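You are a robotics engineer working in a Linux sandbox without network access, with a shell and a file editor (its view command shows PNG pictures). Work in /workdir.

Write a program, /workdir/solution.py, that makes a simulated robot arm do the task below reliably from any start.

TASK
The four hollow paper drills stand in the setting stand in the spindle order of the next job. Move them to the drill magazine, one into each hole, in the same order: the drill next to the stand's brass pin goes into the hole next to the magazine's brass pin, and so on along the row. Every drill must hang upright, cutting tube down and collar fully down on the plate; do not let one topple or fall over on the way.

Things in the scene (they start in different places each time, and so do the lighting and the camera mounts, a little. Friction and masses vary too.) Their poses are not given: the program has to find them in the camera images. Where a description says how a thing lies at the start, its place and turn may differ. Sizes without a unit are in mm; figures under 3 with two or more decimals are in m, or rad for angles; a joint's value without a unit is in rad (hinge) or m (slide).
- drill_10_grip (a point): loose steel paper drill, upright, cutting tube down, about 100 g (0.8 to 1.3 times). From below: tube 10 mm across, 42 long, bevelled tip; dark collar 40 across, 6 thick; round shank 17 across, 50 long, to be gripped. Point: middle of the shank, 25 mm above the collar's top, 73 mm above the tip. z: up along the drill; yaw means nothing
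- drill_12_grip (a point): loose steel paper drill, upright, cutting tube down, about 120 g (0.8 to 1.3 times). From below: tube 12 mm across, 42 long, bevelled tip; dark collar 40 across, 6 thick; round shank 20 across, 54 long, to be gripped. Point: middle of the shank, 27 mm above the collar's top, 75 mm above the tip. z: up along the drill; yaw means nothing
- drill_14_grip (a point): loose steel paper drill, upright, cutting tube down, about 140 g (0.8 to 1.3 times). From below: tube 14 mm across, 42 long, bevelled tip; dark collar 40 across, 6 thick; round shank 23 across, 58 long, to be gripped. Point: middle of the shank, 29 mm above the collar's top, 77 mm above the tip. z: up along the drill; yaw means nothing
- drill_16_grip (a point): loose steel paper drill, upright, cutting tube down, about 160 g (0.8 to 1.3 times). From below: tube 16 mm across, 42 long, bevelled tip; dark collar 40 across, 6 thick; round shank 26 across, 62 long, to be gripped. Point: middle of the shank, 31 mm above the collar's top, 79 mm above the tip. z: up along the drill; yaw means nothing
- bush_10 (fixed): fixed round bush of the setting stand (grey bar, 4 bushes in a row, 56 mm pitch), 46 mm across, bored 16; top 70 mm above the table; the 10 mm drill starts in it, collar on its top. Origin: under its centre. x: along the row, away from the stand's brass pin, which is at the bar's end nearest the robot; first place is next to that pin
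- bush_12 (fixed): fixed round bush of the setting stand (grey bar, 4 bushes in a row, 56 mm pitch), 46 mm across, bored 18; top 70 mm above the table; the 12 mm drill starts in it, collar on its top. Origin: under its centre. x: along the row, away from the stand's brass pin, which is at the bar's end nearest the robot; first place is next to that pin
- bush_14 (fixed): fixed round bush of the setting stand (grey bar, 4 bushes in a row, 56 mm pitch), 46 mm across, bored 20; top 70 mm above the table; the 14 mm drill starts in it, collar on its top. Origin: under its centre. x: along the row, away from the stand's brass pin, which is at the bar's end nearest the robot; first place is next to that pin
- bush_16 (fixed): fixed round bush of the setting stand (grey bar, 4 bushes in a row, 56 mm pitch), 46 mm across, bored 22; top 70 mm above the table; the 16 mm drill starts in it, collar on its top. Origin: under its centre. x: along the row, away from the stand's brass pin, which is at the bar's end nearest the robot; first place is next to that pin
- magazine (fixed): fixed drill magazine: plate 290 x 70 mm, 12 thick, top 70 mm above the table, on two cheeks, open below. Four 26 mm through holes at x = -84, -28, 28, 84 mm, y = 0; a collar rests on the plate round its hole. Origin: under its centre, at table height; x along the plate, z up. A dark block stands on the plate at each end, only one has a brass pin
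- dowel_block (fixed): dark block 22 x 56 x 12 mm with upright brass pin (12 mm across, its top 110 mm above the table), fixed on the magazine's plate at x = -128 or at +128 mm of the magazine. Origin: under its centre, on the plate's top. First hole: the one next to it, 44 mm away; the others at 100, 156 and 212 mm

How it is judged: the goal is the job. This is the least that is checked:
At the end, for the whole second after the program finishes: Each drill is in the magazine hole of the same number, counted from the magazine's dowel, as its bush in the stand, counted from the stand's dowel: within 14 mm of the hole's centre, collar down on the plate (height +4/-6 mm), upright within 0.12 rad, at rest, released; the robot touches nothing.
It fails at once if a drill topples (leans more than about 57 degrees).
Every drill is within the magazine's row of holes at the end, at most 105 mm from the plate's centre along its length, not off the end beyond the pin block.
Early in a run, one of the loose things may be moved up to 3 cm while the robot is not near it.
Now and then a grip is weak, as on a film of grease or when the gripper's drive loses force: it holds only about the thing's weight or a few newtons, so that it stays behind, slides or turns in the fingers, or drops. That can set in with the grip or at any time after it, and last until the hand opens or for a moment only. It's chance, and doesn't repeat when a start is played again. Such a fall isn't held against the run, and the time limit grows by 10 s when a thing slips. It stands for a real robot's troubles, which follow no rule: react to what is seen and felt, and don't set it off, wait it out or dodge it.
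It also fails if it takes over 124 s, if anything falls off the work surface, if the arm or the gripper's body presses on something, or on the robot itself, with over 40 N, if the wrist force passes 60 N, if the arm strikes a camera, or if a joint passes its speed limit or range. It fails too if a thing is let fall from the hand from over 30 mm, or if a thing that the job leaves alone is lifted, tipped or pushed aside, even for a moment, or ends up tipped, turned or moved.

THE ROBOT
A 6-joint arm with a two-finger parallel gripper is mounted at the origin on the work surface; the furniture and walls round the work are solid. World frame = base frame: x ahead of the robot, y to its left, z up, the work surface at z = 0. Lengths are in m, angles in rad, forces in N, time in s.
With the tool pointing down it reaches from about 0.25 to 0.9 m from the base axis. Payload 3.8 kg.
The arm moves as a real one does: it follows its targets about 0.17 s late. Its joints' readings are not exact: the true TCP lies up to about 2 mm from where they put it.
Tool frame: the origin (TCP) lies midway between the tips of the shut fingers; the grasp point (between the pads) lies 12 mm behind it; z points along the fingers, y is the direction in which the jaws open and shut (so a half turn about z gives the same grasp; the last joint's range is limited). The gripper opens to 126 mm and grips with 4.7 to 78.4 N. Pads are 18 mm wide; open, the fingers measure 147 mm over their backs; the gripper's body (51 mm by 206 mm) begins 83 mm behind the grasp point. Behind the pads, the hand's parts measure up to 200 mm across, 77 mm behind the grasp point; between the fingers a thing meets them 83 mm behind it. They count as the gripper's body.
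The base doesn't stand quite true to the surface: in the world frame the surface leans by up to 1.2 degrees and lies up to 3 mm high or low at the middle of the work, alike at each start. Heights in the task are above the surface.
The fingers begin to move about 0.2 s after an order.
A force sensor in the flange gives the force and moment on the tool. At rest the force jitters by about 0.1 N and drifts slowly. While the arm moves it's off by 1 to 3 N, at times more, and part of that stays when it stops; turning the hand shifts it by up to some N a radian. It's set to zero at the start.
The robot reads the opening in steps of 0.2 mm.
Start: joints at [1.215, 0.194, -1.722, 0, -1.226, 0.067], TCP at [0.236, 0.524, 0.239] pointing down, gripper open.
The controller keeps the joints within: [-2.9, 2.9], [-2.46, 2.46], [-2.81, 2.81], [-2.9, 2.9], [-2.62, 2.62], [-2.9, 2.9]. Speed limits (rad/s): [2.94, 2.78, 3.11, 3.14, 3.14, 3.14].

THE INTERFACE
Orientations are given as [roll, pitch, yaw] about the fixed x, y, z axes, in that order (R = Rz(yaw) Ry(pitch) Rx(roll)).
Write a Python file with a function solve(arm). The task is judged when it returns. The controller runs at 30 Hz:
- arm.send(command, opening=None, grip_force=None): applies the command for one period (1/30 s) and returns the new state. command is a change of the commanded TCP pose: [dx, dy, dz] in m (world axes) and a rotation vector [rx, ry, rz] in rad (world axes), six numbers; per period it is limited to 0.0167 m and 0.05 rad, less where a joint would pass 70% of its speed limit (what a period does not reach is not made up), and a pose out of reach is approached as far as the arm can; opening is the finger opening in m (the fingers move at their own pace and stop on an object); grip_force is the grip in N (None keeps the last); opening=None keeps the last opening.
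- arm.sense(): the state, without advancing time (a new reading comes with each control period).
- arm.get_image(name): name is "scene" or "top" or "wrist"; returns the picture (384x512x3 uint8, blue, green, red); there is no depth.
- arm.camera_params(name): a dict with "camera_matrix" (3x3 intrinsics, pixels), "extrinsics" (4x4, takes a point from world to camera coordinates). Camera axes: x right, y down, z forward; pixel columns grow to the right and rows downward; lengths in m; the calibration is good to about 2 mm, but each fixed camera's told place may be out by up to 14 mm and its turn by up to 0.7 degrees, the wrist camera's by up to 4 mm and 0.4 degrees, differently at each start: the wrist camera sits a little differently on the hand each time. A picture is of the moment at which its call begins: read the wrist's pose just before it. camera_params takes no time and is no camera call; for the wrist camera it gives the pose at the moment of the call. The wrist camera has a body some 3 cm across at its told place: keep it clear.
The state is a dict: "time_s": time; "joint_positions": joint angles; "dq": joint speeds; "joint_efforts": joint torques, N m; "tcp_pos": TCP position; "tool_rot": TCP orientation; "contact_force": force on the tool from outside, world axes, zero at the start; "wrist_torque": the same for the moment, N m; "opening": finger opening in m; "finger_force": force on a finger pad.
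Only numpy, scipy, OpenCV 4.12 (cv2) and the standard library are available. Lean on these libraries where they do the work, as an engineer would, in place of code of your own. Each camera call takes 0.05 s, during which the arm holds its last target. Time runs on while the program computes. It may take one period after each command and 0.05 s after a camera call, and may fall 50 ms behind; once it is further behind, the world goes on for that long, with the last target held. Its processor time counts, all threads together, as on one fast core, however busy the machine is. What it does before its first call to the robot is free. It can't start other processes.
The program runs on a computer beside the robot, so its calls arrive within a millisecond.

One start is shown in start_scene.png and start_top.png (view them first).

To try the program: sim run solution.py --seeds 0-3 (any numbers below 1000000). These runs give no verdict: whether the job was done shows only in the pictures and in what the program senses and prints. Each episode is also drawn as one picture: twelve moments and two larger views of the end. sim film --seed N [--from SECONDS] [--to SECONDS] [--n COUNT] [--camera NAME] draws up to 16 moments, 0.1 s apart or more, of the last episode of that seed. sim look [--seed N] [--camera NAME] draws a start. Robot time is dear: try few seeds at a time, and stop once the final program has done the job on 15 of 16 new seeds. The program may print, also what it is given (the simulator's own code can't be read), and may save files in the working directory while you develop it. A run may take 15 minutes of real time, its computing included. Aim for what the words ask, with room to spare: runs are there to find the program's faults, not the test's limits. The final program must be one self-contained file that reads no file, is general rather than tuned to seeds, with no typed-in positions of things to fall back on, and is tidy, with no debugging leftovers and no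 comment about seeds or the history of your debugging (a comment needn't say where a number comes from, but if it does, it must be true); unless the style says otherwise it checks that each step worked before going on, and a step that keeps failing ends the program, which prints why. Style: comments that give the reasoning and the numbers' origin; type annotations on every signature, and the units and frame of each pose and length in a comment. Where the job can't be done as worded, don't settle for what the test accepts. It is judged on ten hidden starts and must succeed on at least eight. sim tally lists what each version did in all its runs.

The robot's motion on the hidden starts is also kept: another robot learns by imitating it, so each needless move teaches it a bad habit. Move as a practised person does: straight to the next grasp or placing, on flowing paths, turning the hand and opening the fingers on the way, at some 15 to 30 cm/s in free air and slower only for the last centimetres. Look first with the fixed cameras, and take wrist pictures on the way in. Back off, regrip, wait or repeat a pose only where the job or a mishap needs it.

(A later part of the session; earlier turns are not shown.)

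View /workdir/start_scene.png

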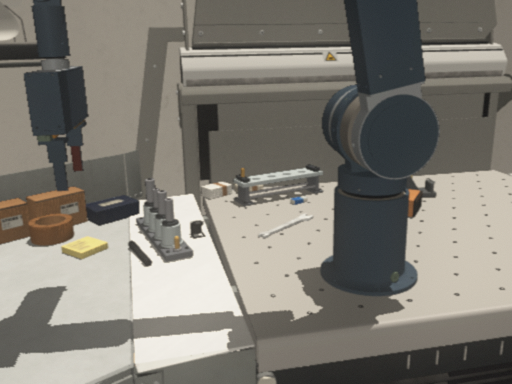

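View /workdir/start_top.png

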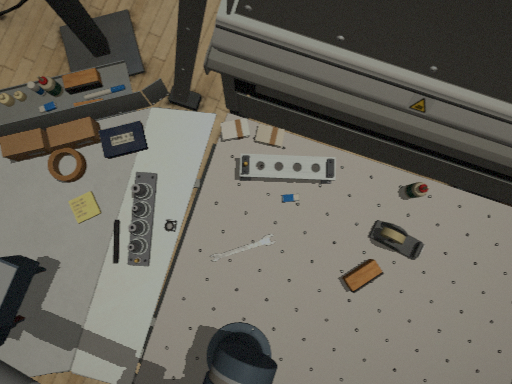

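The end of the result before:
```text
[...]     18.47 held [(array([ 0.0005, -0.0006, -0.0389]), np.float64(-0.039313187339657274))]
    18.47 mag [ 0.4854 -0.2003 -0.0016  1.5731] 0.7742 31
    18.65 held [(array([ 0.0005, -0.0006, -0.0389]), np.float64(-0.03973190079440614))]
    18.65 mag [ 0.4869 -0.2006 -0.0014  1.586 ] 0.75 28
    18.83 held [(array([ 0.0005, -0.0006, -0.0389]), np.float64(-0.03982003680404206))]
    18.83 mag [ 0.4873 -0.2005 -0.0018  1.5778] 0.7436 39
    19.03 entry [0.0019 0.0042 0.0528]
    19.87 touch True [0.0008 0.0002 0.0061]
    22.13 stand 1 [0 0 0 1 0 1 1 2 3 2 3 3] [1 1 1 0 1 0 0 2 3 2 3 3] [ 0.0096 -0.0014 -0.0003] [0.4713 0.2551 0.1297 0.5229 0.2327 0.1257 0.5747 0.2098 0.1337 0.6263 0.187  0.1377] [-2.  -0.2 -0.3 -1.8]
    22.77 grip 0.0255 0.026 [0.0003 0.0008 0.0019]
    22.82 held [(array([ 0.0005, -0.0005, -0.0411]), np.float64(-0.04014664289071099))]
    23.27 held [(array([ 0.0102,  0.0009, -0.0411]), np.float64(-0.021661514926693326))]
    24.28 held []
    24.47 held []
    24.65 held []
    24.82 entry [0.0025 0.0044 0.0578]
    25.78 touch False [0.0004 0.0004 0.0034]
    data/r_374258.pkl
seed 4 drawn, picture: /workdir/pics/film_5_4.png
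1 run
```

View /workdir/pics/film_5_4.png

```bash
cd /workdir; cat > show.py <<'E'
import sys,pickle,numpy as np,cv2
np.set_printoptions(precision=1,suppress=True,linewidth=200)
d=pickle.load(open(sys.argv[1],'rb'))
P=d['img'][0][1]['tcp_pos']+np.cumsum([l[0][:3] for l in d['log']],0)
for rng in sys.argv[2:]:
    a,b=map(float,rng.split(':'));print()
    for p,(c,o,s) in zip(P,d['log']):
        if a<=s['time_s']<=b: print('%.2f'%s['time_s'],p*1000,(s['tcp_pos']-p)*1000,s['contact_force'],'o %.1f %.1f ff %.1f'%(o*1000,s['opening']*1000,s['finger_force']))
E
cat > pics.py <<'E'
import sys,pickle,numpy as np,cv2
d=pickle.load(open(sys.argv[1],'rb'));a,b=map(float,sys.argv[2].split(':'))
I=[cv2.putText(im.copy(),'%.2f'%s['time_s'],(5,375),0,.8,(0,255,0),2) for n,s,p,im in d['img'] if a<=s['time_s']<=b][:16]
I+=[I[0]*0]*(-len(I)%4)
cv2.imwrite('m.png',np.vstack([np.hstack(I[i:i+4]) for i in range(0,len(I),4)]))
E
python3 show.py data/r_374258.pkl 2.6:3.6 5.6:7.3 12.4:14 22.6:23.8; python3 pics.py data/r_374258.pkl 1:12.3
```

View /workdir/m.png

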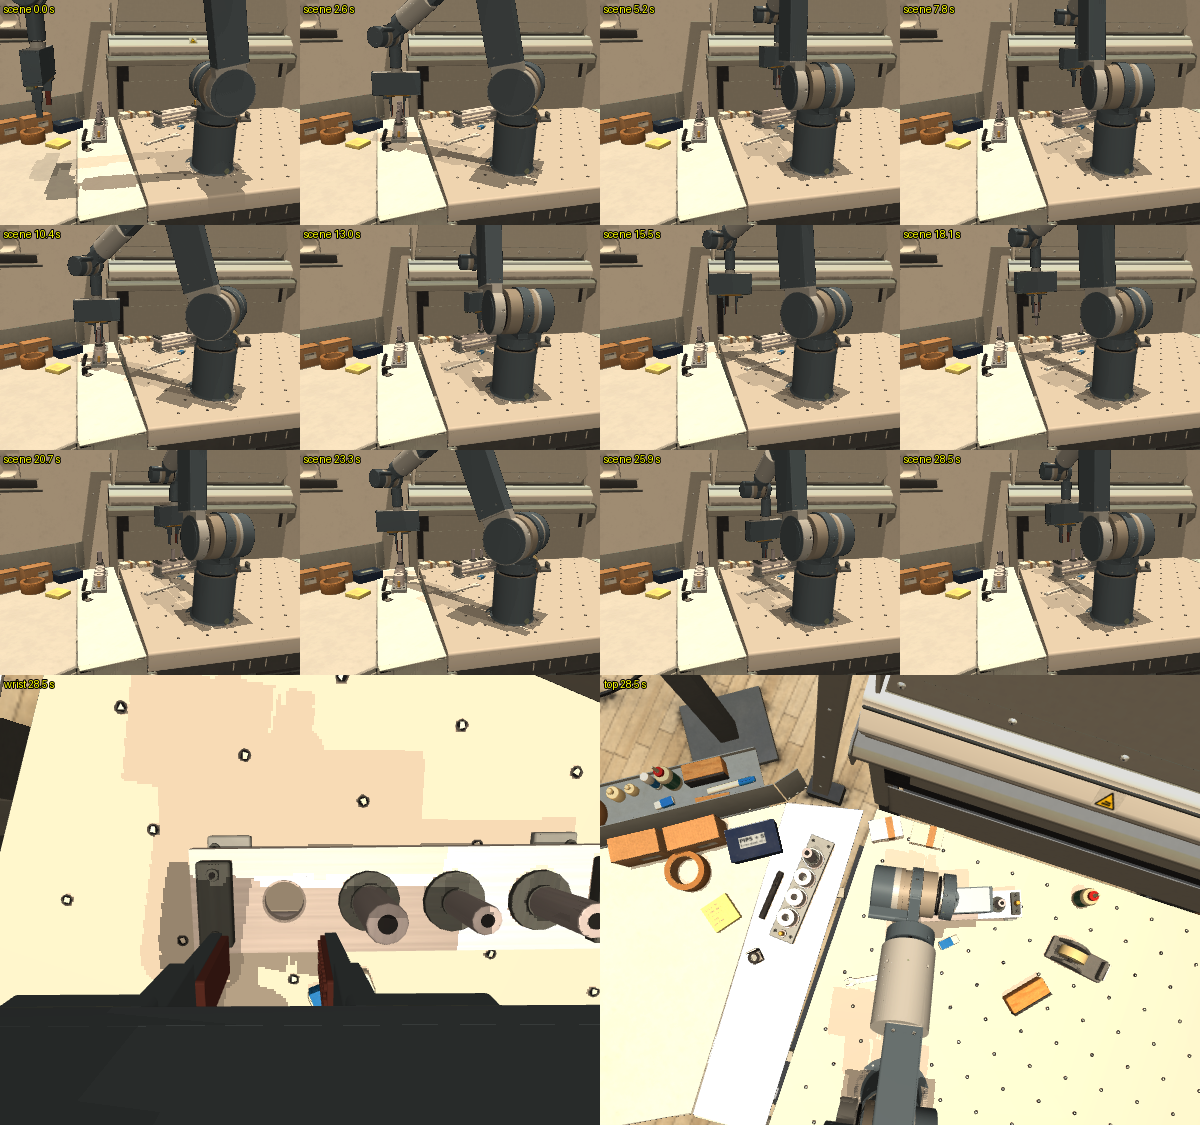

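```text

2.62 [471.7 254.8  94.2] [-0.   1.  16.3] [2.2 7.2 0.3] o 0.0 46.1 ff 0.0
2.65 [471.7 254.8  93.1] [ 0.2  1.1 14.1] [1.8 7.5 0.9] o 0.0 46.1 ff 0.0
2.68 [471.7 254.8  92.5] [ 0.3  1.1 11.6] [1.1 7.9 0.6] o 0.0 46.1 ff 0.0
2.72 [471.7 254.8  92.5] [0.3 1.2 9. ] [ 1.4  8.2 -0.1] o 0.0 46.1 ff 0.0
2.75 [471.7 254.8  92.5] [0.2 1.1 6.7] [1.9 7.9 0.1] o 0.0 46.1 ff 0.0
2.78 [471.7 254.8  92.5] [0.  1.  4.9] [1.6 7.5 0.1] o 0.0 46.1 ff 0.0
2.82 [471.7 254.8  92.5] [-0.1  0.9  3.6] [2.6 7.9 0.4] o 0.0 43.3 ff 0.0
2.85 [471.7 254.8  92.5] [-0.1  0.9  2.7] [2.4 7.8 0.1] o 0.0 38.3 ff 0.0
2.88 [471.7 254.8  92.5] [-0.1  1.   2.2] [2.1 7.9 0.4] o 0.0 32.1 ff 0.0
2.92 [471.7 254.8  92.5] [0. 1. 2.] [2.5 7.7 0.2] o 0.0 25.1 ff 0.0
2.95 [471.7 254.8  92.5] [0.2 0.9 1.9] [ 1.9  7.3 -0. ] o 0.0 19.6 ff 20.1
3.03 [471.7 254.8  93.2] [0.6 0.8 1.2] [ 1.7  7.3 -0.2] o 0.0 19.6 ff 20.0
3.07 [471.7 254.8  94.5] [ 0.6  0.9 -0.1] [ 2.   7.3 -0.2] o 0.0 19.6 ff 20.0
3.10 [471.7 254.8  97.1] [ 0.6  0.8 -2.6] [ 2.   7.2 -0. ] o 0.0 19.6 ff 20.0
3.13 [471.7 254.8 100.6] [ 0.7  0.8 -6.1] [1.7 7.6 0.1] o 0.0 19.6 ff 20.0
3.17 [471.7 254.8 105. ] [  0.6   0.8 -10.6] [ 1.9  7.3 -0. ] o 0.0 19.6 ff 20.0
3.20 [471.7 254.8 110.6] [  0.7   0.8 -16.1] [ 1.9  7.2 -0.3] o 0.0 19.6 ff 20.0
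3.23 [471.7 254.8 117.1] [  0.1   0.4 -22.4] [ 3.5  7.9 -2.1] o 0.0 19.6 ff 20.0
3.27 [471.7 254.8 124.6] [ -1.7  -0.8 -29. ] [ 3.3  7.8 -2.2] o 0.0 19.6 ff 20.0
3.30 [471.7 254.8 133.1] [ -3.5  -1.9 -35.3] [ 4.2  7.7 -3.5] o 0.0 19.6 ff 20.0
3.33 [471.7 254.8 142.3] [ -3.7  -2.1 -40.5] [ 6.9 10.3 -4. ] o 0.0 19.6 ff 20.1
3.37 [471.7 254.6 151.7] [ -3.6  -1.8 -44.1] [ 6.4 10.2 -3.4] o 0.0 19.6 ff 20.0
3.40 [471.8 250.8 167.2] [ -3.5   2.  -52.6] [ 5.5  8.7 -2.7] o 0.0 19.6 ff 20.0
3.48 [472.  241.8 180.4] [ -3.4  11.1 -44.1] [ 2.2  8.2 -1.8] o 0.0 19.6 ff 20.0
3.52 [472.2 234.4 186.8] [ -2.8  18.3 -41.6] [1.4 9.  0.2] o 0.0 19.6 ff 20.0
3.55 [472.3 226.5 191.7] [ -2.3  25.1 -38. ] [ 2.2  9.3 -1.4] o 0.0 19.6 ff 20.0
3.58 [472.5 218.  195.6] [ -2.1  31.  -33.9] [ 2.4 10.  -0.4] o 0.0 19.6 ff 20.0

5.60 [ 487.8 -285.3  131.2] [-1.3  6.  33.2] [ 0.8  5.4 -1.7] o 0.0 19.6 ff 20.0
5.63 [ 488.  -285.4  126.8] [-0.7  3.5 31.4] [ 1.3  5.4 -1.7] o 0.0 19.6 ff 20.0
5.67 [ 488.2 -285.4  122.9] [-0.2  1.9 29.5] [ 1.1  5.  -0.5] o 0.0 19.6 ff 20.0
5.70 [ 488.3 -285.5  119.4] [ 0.2  0.9 27.5] [ 1.4  5.2 -0.5] o 0.0 19.6 ff 20.0
5.73 [ 488.4 -285.5  116.3] [ 0.4  0.5 25.4] [ 1.   5.3 -0.7] o 0.0 19.6 ff 20.0
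5.77 [ 488.4 -285.5  113.4] [ 0.5  0.3 23.2] [ 0.4  5.6 -1.5] o 0.0 19.6 ff 20.0
5.80 [ 488.5 -285.5  110.9] [ 0.5  0.2 21.1] [ 0.9  5.9 -0.7] o 0.0 19.6 ff 20.0
5.83 [ 488.5 -285.5  108.6] [ 0.4  0.3 18.9] [ 0.8  5.4 -1. ] o 0.0 19.6 ff 20.0
5.87 [ 488.5 -285.6  106.5] [ 0.3  0.4 17. ] [ 1.   5.5 -1.5] o 0.0 19.6 ff 20.0
5.90 [ 488.5 -285.6  104.7] [ 0.2  0.5 15.2] [-0.3  6.  -1. ] o 0.0 19.6 ff 20.0
5.93 [ 488.5 -285.6  103.1] [ 0.2  0.4 13.6] [-0.3  5.9 -1.5] o 0.0 19.6 ff 20.0
5.97 [ 488.5 -285.6  101.6] [ 0.1  0.5 12.2] [ 0.8  5.6 -1.7] o 0.0 19.6 ff 20.0
6.00 [ 488.5 -285.6  100.3] [ 0.2  0.5 11. ] [ 0.5  5.9 -1.8] o 0.0 19.6 ff 20.0
6.03 [ 488.5 -285.6   99.1] [ 0.3  0.4 10. ] [ 1.2  6.3 -1.9] o 0.0 19.6 ff 20.0
6.07 [ 488.5 -285.6   98. ] [0.4 0.4 9.1] [ 1.   5.8 -1.8] o 0.0 19.6 ff 20.0
6.10 [ 488.5 -285.6   97.1] [0.4 0.3 8.3] [ 0.6  6.1 -1.4] o 0.0 19.6 ff 20.0
6.13 [ 488.5 -285.6   96.2] [0.5 0.3 7.6] [ 0.4  6.2 -1.6] o 0.0 19.6 ff 20.0
6.17 [ 488.5 -285.6   95.4] [0.5 0.3 6.9] [ 0.7  5.8 -1.6] o 0.0 19.6 ff 20.0
6.20 [ 488.5 -285.6   94.7] [0.5 0.3 6.4] [ 1.1  6.2 -0.9] o 0.0 19.6 ff 20.0
6.23 [ 488.5 -285.6   94.1] [0.5 0.3 5.9] [ 0.8  5.7 -0.5] o 0.0 19.6 ff 20.0
6.27 [ 488.5 -285.6   93.4] [0.5 0.3 5.5] [ 0.7  5.7 -0.5] o 0.0 19.6 ff 20.0
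6.30 [ 488.5 -285.6   92.7] [0.5 0.3 5.3] [ 0.2  5.5 -0.2] o 0.0 19.6 ff 20.0
6.33 [ 488.5 -285.6   92.1] [0.4 0.3 5. ] [ 0.   5.2 -0.1] o 0.0 19.6 ff 20.0
6.37 [ 488.5 -285.6   91.4] [0.4 0.1 5. ] [-0.2  5.2 -0. ] o 0.0 19.6 ff 20.0
6.40 [ 488.5 -285.6   90.7] [ 0.3 -0.   4.9] [ 0.4  4.9 -0.1] o 0.0 19.6 ff 20.0
6.43 [ 488.5 -285.6   90.1] [0.3 0.1 4.8] [ 0.   5.2 -0.8] o 0.0 19.6 ff 20.0
6.47 [ 488.5 -285.6   89.4] [0.3 0.2 4.7] [ 0.2  5.9 -1.2] o 0.0 19.6 ff 20.0
6.50 [ 488.5 -285.6   88.7] [0.4 0.2 4.7] [ 0.4  5.9 -0.8] o 0.0 19.6 ff 20.0
6.53 [ 488.5 -285.6   88.1] [0.3 0.2 4.6] [ 0.5  5.9 -0.6] o 0.0 19.6 ff 20.0
6.57 [ 488.5 -285.6   87.4] [0.3 0.3 4.5] [ 0.4  6.4 -0.1] o 0.0 19.6 ff 20.0
6.60 [ 488.5 -285.6   86.8] [0.3 0.3 4.4] [ 0.6  6.1 -0.1] o 0.0 19.6 ff 20.0
6.63 [ 488.5 -285.6   86.5] [0.3 0.3 4.1] [-1.3  3.5  9.5] o 0.0 19.6 ff 20.0
6.67 [ 488.5 -285.6   90.6] [ 0.6  0.2 -0.2] [-1.3  4.5 19.6] o 32.0 19.6 ff 20.1
6.70 [ 488.5 -285.6   90.6] [ 0.6  0.1 -0.3] [-3.2  4.3 27.7] o 32.0 19.6 ff 20.1
6.73 [ 488.5 -285.6   90.6] [ 0.6  0.1 -0.3] [-2.9  4.5 27.3] o 32.0 19.6 ff 20.1
6.77 [ 488.5 -285.6   90.6] [ 0.7  0.1 -0.3] [-3.   4.3 27.5] o 32.0 19.6 ff 20.1
6.80 [ 488.5 -285.6   90.6] [ 0.6  0.1 -0.3] [-3.   4.5 27.6] o 32.0 19.6 ff 20.1
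6.83 [ 488.5 -285.6   90.6] [ 0.6  0.1 -0.3] [-3.1  4.3 27.3] o 32.0 19.6 ff 20.1
6.87 [ 488.5 -285.6   90.6] [ 0.1  0.4 -0.9] [-0.7  6.4 -2.9] o 32.0 22.1 ff 0.0
6.90 [ 488.5 -285.6   90.6] [ 0.4  0.3 -0.6] [2.9 5.2 1.6] o 32.0 26.7 ff 0.0
6.93 [ 488.5 -285.6   91.3] [ 0.1  0.4 -1.6] [ 0.5  6.1 -0.9] o 32.0 29.4 ff 0.0
6.97 [ 488.5 -285.6   92.6] [ 0.3  0.3 -2.7] [1.7 4.7 0.6] o 32.0 30.8 ff 0.0
7.00 [ 488.5 -285.6   95.1] [ 0.2  0.4 -5.4] [ 0.5  5.2 -0.6] o 32.0 31.2 ff 0.0
7.03 [ 488.5 -285.6   98.6] [ 0.3  0.3 -8.8] [0.8 5.1 0.4] o 32.0 31.7 ff 0.0
7.07 [ 488.5 -285.6  103.1] [  0.2   0.3 -13.3] [ 1.2  4.8 -0.2] o 32.0 31.9 ff 0.0
7.10 [ 488.5 -285.6  108.6] [ -0.6   0.7 -18.6] [ 1.   5.  -0.4] o 32.0 31.9 ff 0.0
7.13 [ 488.5 -285.6  115.1] [ -2.    1.5 -24.3] [ 1.5  5.3 -1.3] o 32.0 31.9 ff 0.0
7.17 [ 488.5 -285.6  122.6] [ -3.6   2.2 -30. ] [ 0.9  6.  -1.8] o 32.0 31.9 ff 0.0
7.20 [ 488.5 -285.6  131.1] [ -4.8   2.8 -35.3] [ 0.4  5.9 -2.1] o 32.0 31.9 ff 0.0
7.23 [ 488.5 -285.6  140.4] [ -5.2   3.  -39.8] [-0.1  6.4 -1.9] o 32.0 31.9 ff 0.0
7.27 [ 488.5 -285.6  149.7] [ -5.    3.  -42.9] [ 0.6  6.2 -0.8] o 32.0 31.9 ff 0.0
7.30 [ 488.5 -284.9  159. ] [ -4.5   2.  -44.9] [ 1.6  5.8 -0.8] o 32.0 31.9 ff 0.0

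12.40 [ 487.8 -229.5  138.7] [ 1.4 19.8 41. ] [-0.   4.6 -0.9] o 0.0 16.6 ff 14.5
12.48 [ 487.8 -229.5  129.7] [ 3.8  8.2 34.9] [ 0.9  4.6 -1.1] o 0.0 16.6 ff 14.5
12.52 [ 487.8 -229.5  125.2] [ 3.6  6.  32.8] [ 0.9  5.1 -1. ] o 0.0 16.6 ff 14.5
12.55 [ 487.8 -229.5  121.2] [ 3.2  4.7 30.5] [ 0.9  5.2 -1.1] o 0.0 16.6 ff 14.5
12.58 [ 487.8 -229.5  117.7] [ 2.9  4.1 28.1] [ 0.6  5.9 -1.3] o 0.0 16.6 ff 14.5
12.62 [ 487.8 -229.5  114.5] [ 2.6  3.9 25.6] [ 0.7  6.1 -0.4] o 0.0 16.6 ff 14.5
12.65 [ 487.8 -229.5  111.6] [ 2.3  3.8 23.3] [ 1.2  6.5 -0.7] o 0.0 16.6 ff 14.5
12.68 [ 487.8 -229.5  109.1] [ 2.2  3.7 21.1] [ 1.6  6.  -1. ] o 0.0 16.6 ff 14.5
12.72 [ 487.8 -229.5  106.8] [ 2.   3.5 19.1] [ 0.2  6.2 -1. ] o 0.0 16.6 ff 14.5
12.75 [ 487.8 -229.5  104.7] [ 1.9  3.3 17.2] [-0.2  6.  -0.8] o 0.0 16.6 ff 14.5
12.78 [ 487.8 -229.5  102.8] [ 1.8  3.1 15.5] [ 0.6  5.6 -0.5] o 0.0 16.6 ff 14.5
12.82 [ 487.8 -229.5  101.2] [ 1.5  2.7 13.9] [ 1.1  6.5 -1. ] o 0.0 16.6 ff 14.5
12.85 [ 487.8 -229.5   99.7] [ 1.4  2.3 12.5] [ 0.1  5.9 -1.1] o 0.0 16.6 ff 14.5
12.88 [ 487.8 -229.5   98.4] [ 1.3  2.  11.2] [ 0.7  6.6 -1.3] o 0.0 16.6 ff 14.5
12.92 [ 487.8 -229.5   97.2] [ 1.1  1.6 10.1] [-0.2  5.8 -0.3] o 0.0 16.6 ff 14.5
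12.95 [ 487.8 -229.5   96.1] [1.  1.3 9.1] [ 0.1  5.7 -0.3] o 0.0 16.6 ff 14.5
12.98 [ 487.8 -229.5   95.2] [0.9 1.1 8.3] [1.  5.8 0.1] o 0.0 16.6 ff 14.5
13.02 [ 487.8 -229.5   94.3] [0.8 0.8 7.6] [ 0.5  6.7 -0.4] o 0.0 16.6 ff 14.5
13.05 [ 487.8 -229.5   93.6] [0.7 0.6 6.9] [-0.1  6.4 -0.3] o 0.0 16.6 ff 14.5
13.08 [ 487.8 -229.5   92.9] [0.6 0.5 6.3] [ 0.3  6.5 -0.5] o 0.0 16.6 ff 14.5
13.12 [ 487.8 -229.5   92.2] [0.5 0.4 5.8] [ 0.5  6.2 -0.6] o 0.0 16.6 ff 14.5
13.15 [ 487.8 -229.5   91.5] [0.5 0.3 5.5] [ 0.4  6.3 -0.3] o 0.0 16.6 ff 14.5
13.18 [ 487.8 -229.5   90.9] [0.5 0.2 5.2] [ 0.8  6.3 -0.1] o 0.0 16.6 ff 14.5
13.22 [ 487.8 -229.5   90.2] [0.4 0.1 5. ] [ 0.7  6.6 -0.1] o 0.0 16.6 ff 14.5
13.25 [ 487.8 -229.5   89.5] [0.4 0.1 4.9] [0.8 6.4 0.1] o 0.0 16.6 ff 14.5
13.28 [ 487.8 -229.5   88.9] [0.4 0.  4.9] [0.8 6.9 0.2] o 0.0 16.6 ff 14.5
13.32 [ 487.8 -229.5   88.2] [0.4 0.  4.8] [0.8 6.8 0.5] o 0.0 16.6 ff 14.5
13.35 [ 487.8 -229.5   87.5] [0.4 0.  4.7] [0.3 6.6 0.2] o 0.0 16.6 ff 14.5
13.38 [ 487.8 -229.5   86.9] [0.4 0.  4.7] [ 0.5  6.7 -0. ] o 0.0 16.6 ff 14.5
13.42 [ 487.8 -229.5   86.2] [ 0.4 -0.   4.7] [ 0.4  6.8 -0.3] o 0.0 16.6 ff 14.5
13.45 [ 487.8 -229.5   85.5] [0.3 0.  4.6] [ 0.7  6.4 -0.3] o 0.0 16.6 ff 14.5
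13.48 [ 487.8 -229.5   84.9] [ 0.3 -0.   4.5] [0.3 6.1 1.4] o 0.0 16.6 ff 14.5
13.52 [ 487.8 -229.5   84.6] [0.4 0.  4.3] [0.3 4.9 1.7] o 0.0 16.6 ff 14.5
13.55 [ 487.8 -229.5   84.3] [0.5 0.2 3.9] [0.6 5.6 1.3] o 0.0 16.6 ff 14.5
13.58 [ 487.8 -229.5   84. ] [0.6 0.4 3.5] [0.7 6.1 1.7] o 0.0 16.6 ff 14.5
13.62 [ 487.8 -229.5   87.5] [ 0.6  0.4 -0.6] [0.6 5.8 1.7] o 29.0 16.6 ff 14.5
13.65 [ 487.8 -229.5   87.5] [ 0.5  0.5 -1. ] [1.  6.1 1.4] o 29.0 16.6 ff 14.5
13.68 [ 487.8 -229.5   87.5] [ 0.3  0.5 -1.2] [0.5 6.7 1.2] o 29.0 16.6 ff 14.5
13.72 [ 487.8 -229.5   87.5] [ 0.4  0.6 -1.2] [0.5 6.5 0.9] o 29.0 16.6 ff 14.5
13.75 [ 487.8 -229.5   87.5] [ 0.4  0.6 -1.2] [0.8 6.3 0.6] o 29.0 16.6 ff 14.5
13.78 [ 487.8 -229.5   87.5] [ 0.4  0.6 -1.2] [0.7 6.5 0.9] o 29.0 16.6 ff 14.5
13.82 [ 487.8 -229.5   87.5] [ 0.4  0.6 -1.2] [0.7 6.6 0.1] o 29.0 19.2 ff 0.0
13.85 [ 487.8 -229.5   87.5] [ 0.4  0.7 -1.2] [0.8 6.7 0.4] o 29.0 23.7 ff 0.0
13.88 [ 487.8 -229.5   88.2] [ 0.4  0.7 -1.9] [0.8 6.7 0.7] o 29.0 26.4 ff 0.0
13.92 [ 487.8 -229.5   89.5] [ 0.4  0.7 -3.2] [0.8 6.6 0.6] o 29.0 27.6 ff 0.0
13.95 [ 487.8 -229.5   92. ] [ 0.4  0.6 -5.8] [0.7 6.8 0.5] o 29.0 28.3 ff 0.0
13.98 [ 487.8 -229.5   95.5] [ 0.3  0.7 -9.2] [1.5 6.5 0.7] o 29.0 28.7 ff 0.0

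22.60 [626.3 187.   94.7] [ 0.2 -0.2  5.2] [ 2.2  7.4 -0.2] o 0.0 46.1 ff 0.0
22.63 [626.3 187.   94.7] [0.1 0.1 3.8] [ 1.8  7.5 -0.2] o 0.0 46.1 ff 0.0
22.67 [626.3 187.   94.7] [0.1 0.3 2.9] [ 2.   7.8 -0.4] o 0.0 43.3 ff 0.0
22.70 [626.3 187.   94.7] [0.2 0.5 2.3] [ 2.1  7.6 -0. ] o 0.0 38.3 ff 0.0
22.73 [626.3 187.   94.7] [0.2 0.6 2. ] [2.3 7.4 0.2] o 0.0 32.1 ff 0.0
22.77 [626.3 187.   94.7] [0.3 0.8 1.9] [ 2.9 11.2  2.4] o 0.0 25.5 ff 18.0
22.85 [626.3 187.   95.4] [0.5 1.  1.2] [ 1.8  7.2 -0.2] o 0.0 25.5 ff 20.0
22.88 [626.3 187.   96.8] [ 0.5  1.1 -0. ] [2.2 7.  0.2] o 0.0 25.5 ff 20.0
22.92 [626.3 187.   99.3] [ 0.5  1.1 -2.6] [ 2.4  7.2 -0.1] o 0.0 25.5 ff 20.0
22.95 [626.3 187.  102.8] [ 0.5  1.1 -6.1] [ 2.4  7.2 -0.2] o 0.0 25.5 ff 20.0
22.98 [626.3 187.  107.3] [  0.5   1.1 -10.6] [ 2.6  7.1 -0.5] o 0.0 25.8 ff 8.8
23.02 [626.3 187.  112.8] [  0.5   1.1 -16.1] [ 2.4  7.4 -0. ] o 0.0 25.8 ff 5.7
23.05 [626.3 187.  119.3] [  0.3   1.1 -22.5] [ 4.   8.3 -0.2] o 0.0 25.8 ff 5.1
23.08 [626.3 187.  126.8] [ -1.3   0.5 -29.5] [ 2.5  7.8 -1.2] o 0.0 25.8 ff 5.0
23.12 [626.3 187.  135.3] [ -3.5  -0.3 -36.1] [ 0.8  7.5 -2.9] o 0.0 25.8 ff 4.9
23.15 [626.3 187.  144.5] [ -5.   -0.9 -41.9] [ 1.1  7.3 -2.5] o 0.0 25.8 ff 5.0
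23.18 [626.2 186.8 153.9] [ -5.5  -0.9 -45.8] [ 1.5  8.4 -2.5] o 0.0 25.8 ff 4.9
23.22 [624.6 183.4 169.4] [ -3.7   2.6 -54.2] [ 2.4  8.2 -1.5] o 0.0 25.8 ff 4.9
23.30 [620.9 175.2 182.6] [  1.3  11.3 -45.1] [1.2 7.9 0. ] o 0.0 21.7 ff 0.0
23.33 [617.8 168.4 189. ] [  5.2  18.2 -42.2] [ 3.1  7.6 -0.4] o 0.0 10.7 ff 0.0
23.37 [614.4 161.2 193.9] [  8.5  25.4 -38.3] [ 3.1  8.7 -0.9] o 0.0 5.2 ff 0.0
23.40 [610.9 153.5 197.8] [ 11.1  31.7 -34. ] [2.7 9.4 0. ] o 0.0 2.7 ff 0.0
23.43 [607.2 145.5 200.9] [ 13.4  36.9 -29.3] [ 2.2  9.  -0.8] o 0.0 1.4 ff 0.0
23.47 [603.5 137.4 203.4] [ 16.2  41.  -23.7] [2.1 9.2 0.9] o 0.0 0.7 ff 0.0
23.50 [599.6 129.1 205.3] [ 18.6  44.1 -18.6] [2.4 9.2 0.8] o 0.0 0.5 ff 0.0
23.53 [595.8 120.7 206.8] [ 20.4  46.1 -14.1] [2.  9.1 0.6] o 0.0 0.5 ff 0.0
23.57 [591.9 112.3 208. ] [ 21.4  47.3 -10.5] [ 2.3  7.3 -0.2] o 0.0 0.5 ff 0.0
23.60 [588.  103.8 208.8] [21.9 47.9 -7.7] [ 2.2  8.3 -0.1] o 0.0 0.5 ff 0.0
23.63 [584.1  95.4 209.3] [21.9 48.1 -5.6] [2.3 8.  0.1] o 0.0 0.5 ff 0.0
23.67 [580.2  86.9 209.6] [21.9 48.2 -3.9] [0.5 6.9 0.4] o 0.0 0.5 ff 0.0
23.70 [576.3  78.4 209.7] [21.7 48.1 -2.6] [1.8 7.8 0.4] o 0.0 0.5 ff 0.0
23.73 [572.4  69.9 209.7] [21.5 48.  -1.5] [2.5 6.9 1.5] o 0.0 0.5 ff 0.0
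23.77 [568.5  61.5 209.7] [21.2 47.8 -0.7] [2.2 7.1 0.2] o 0.0 0.5 ff 0.0
23.80 [564.6  53.  209.7] [20.8 47.6 -0.1] [2.1 6.4 1.2] o 0.0 0.5 ff 0.0
```

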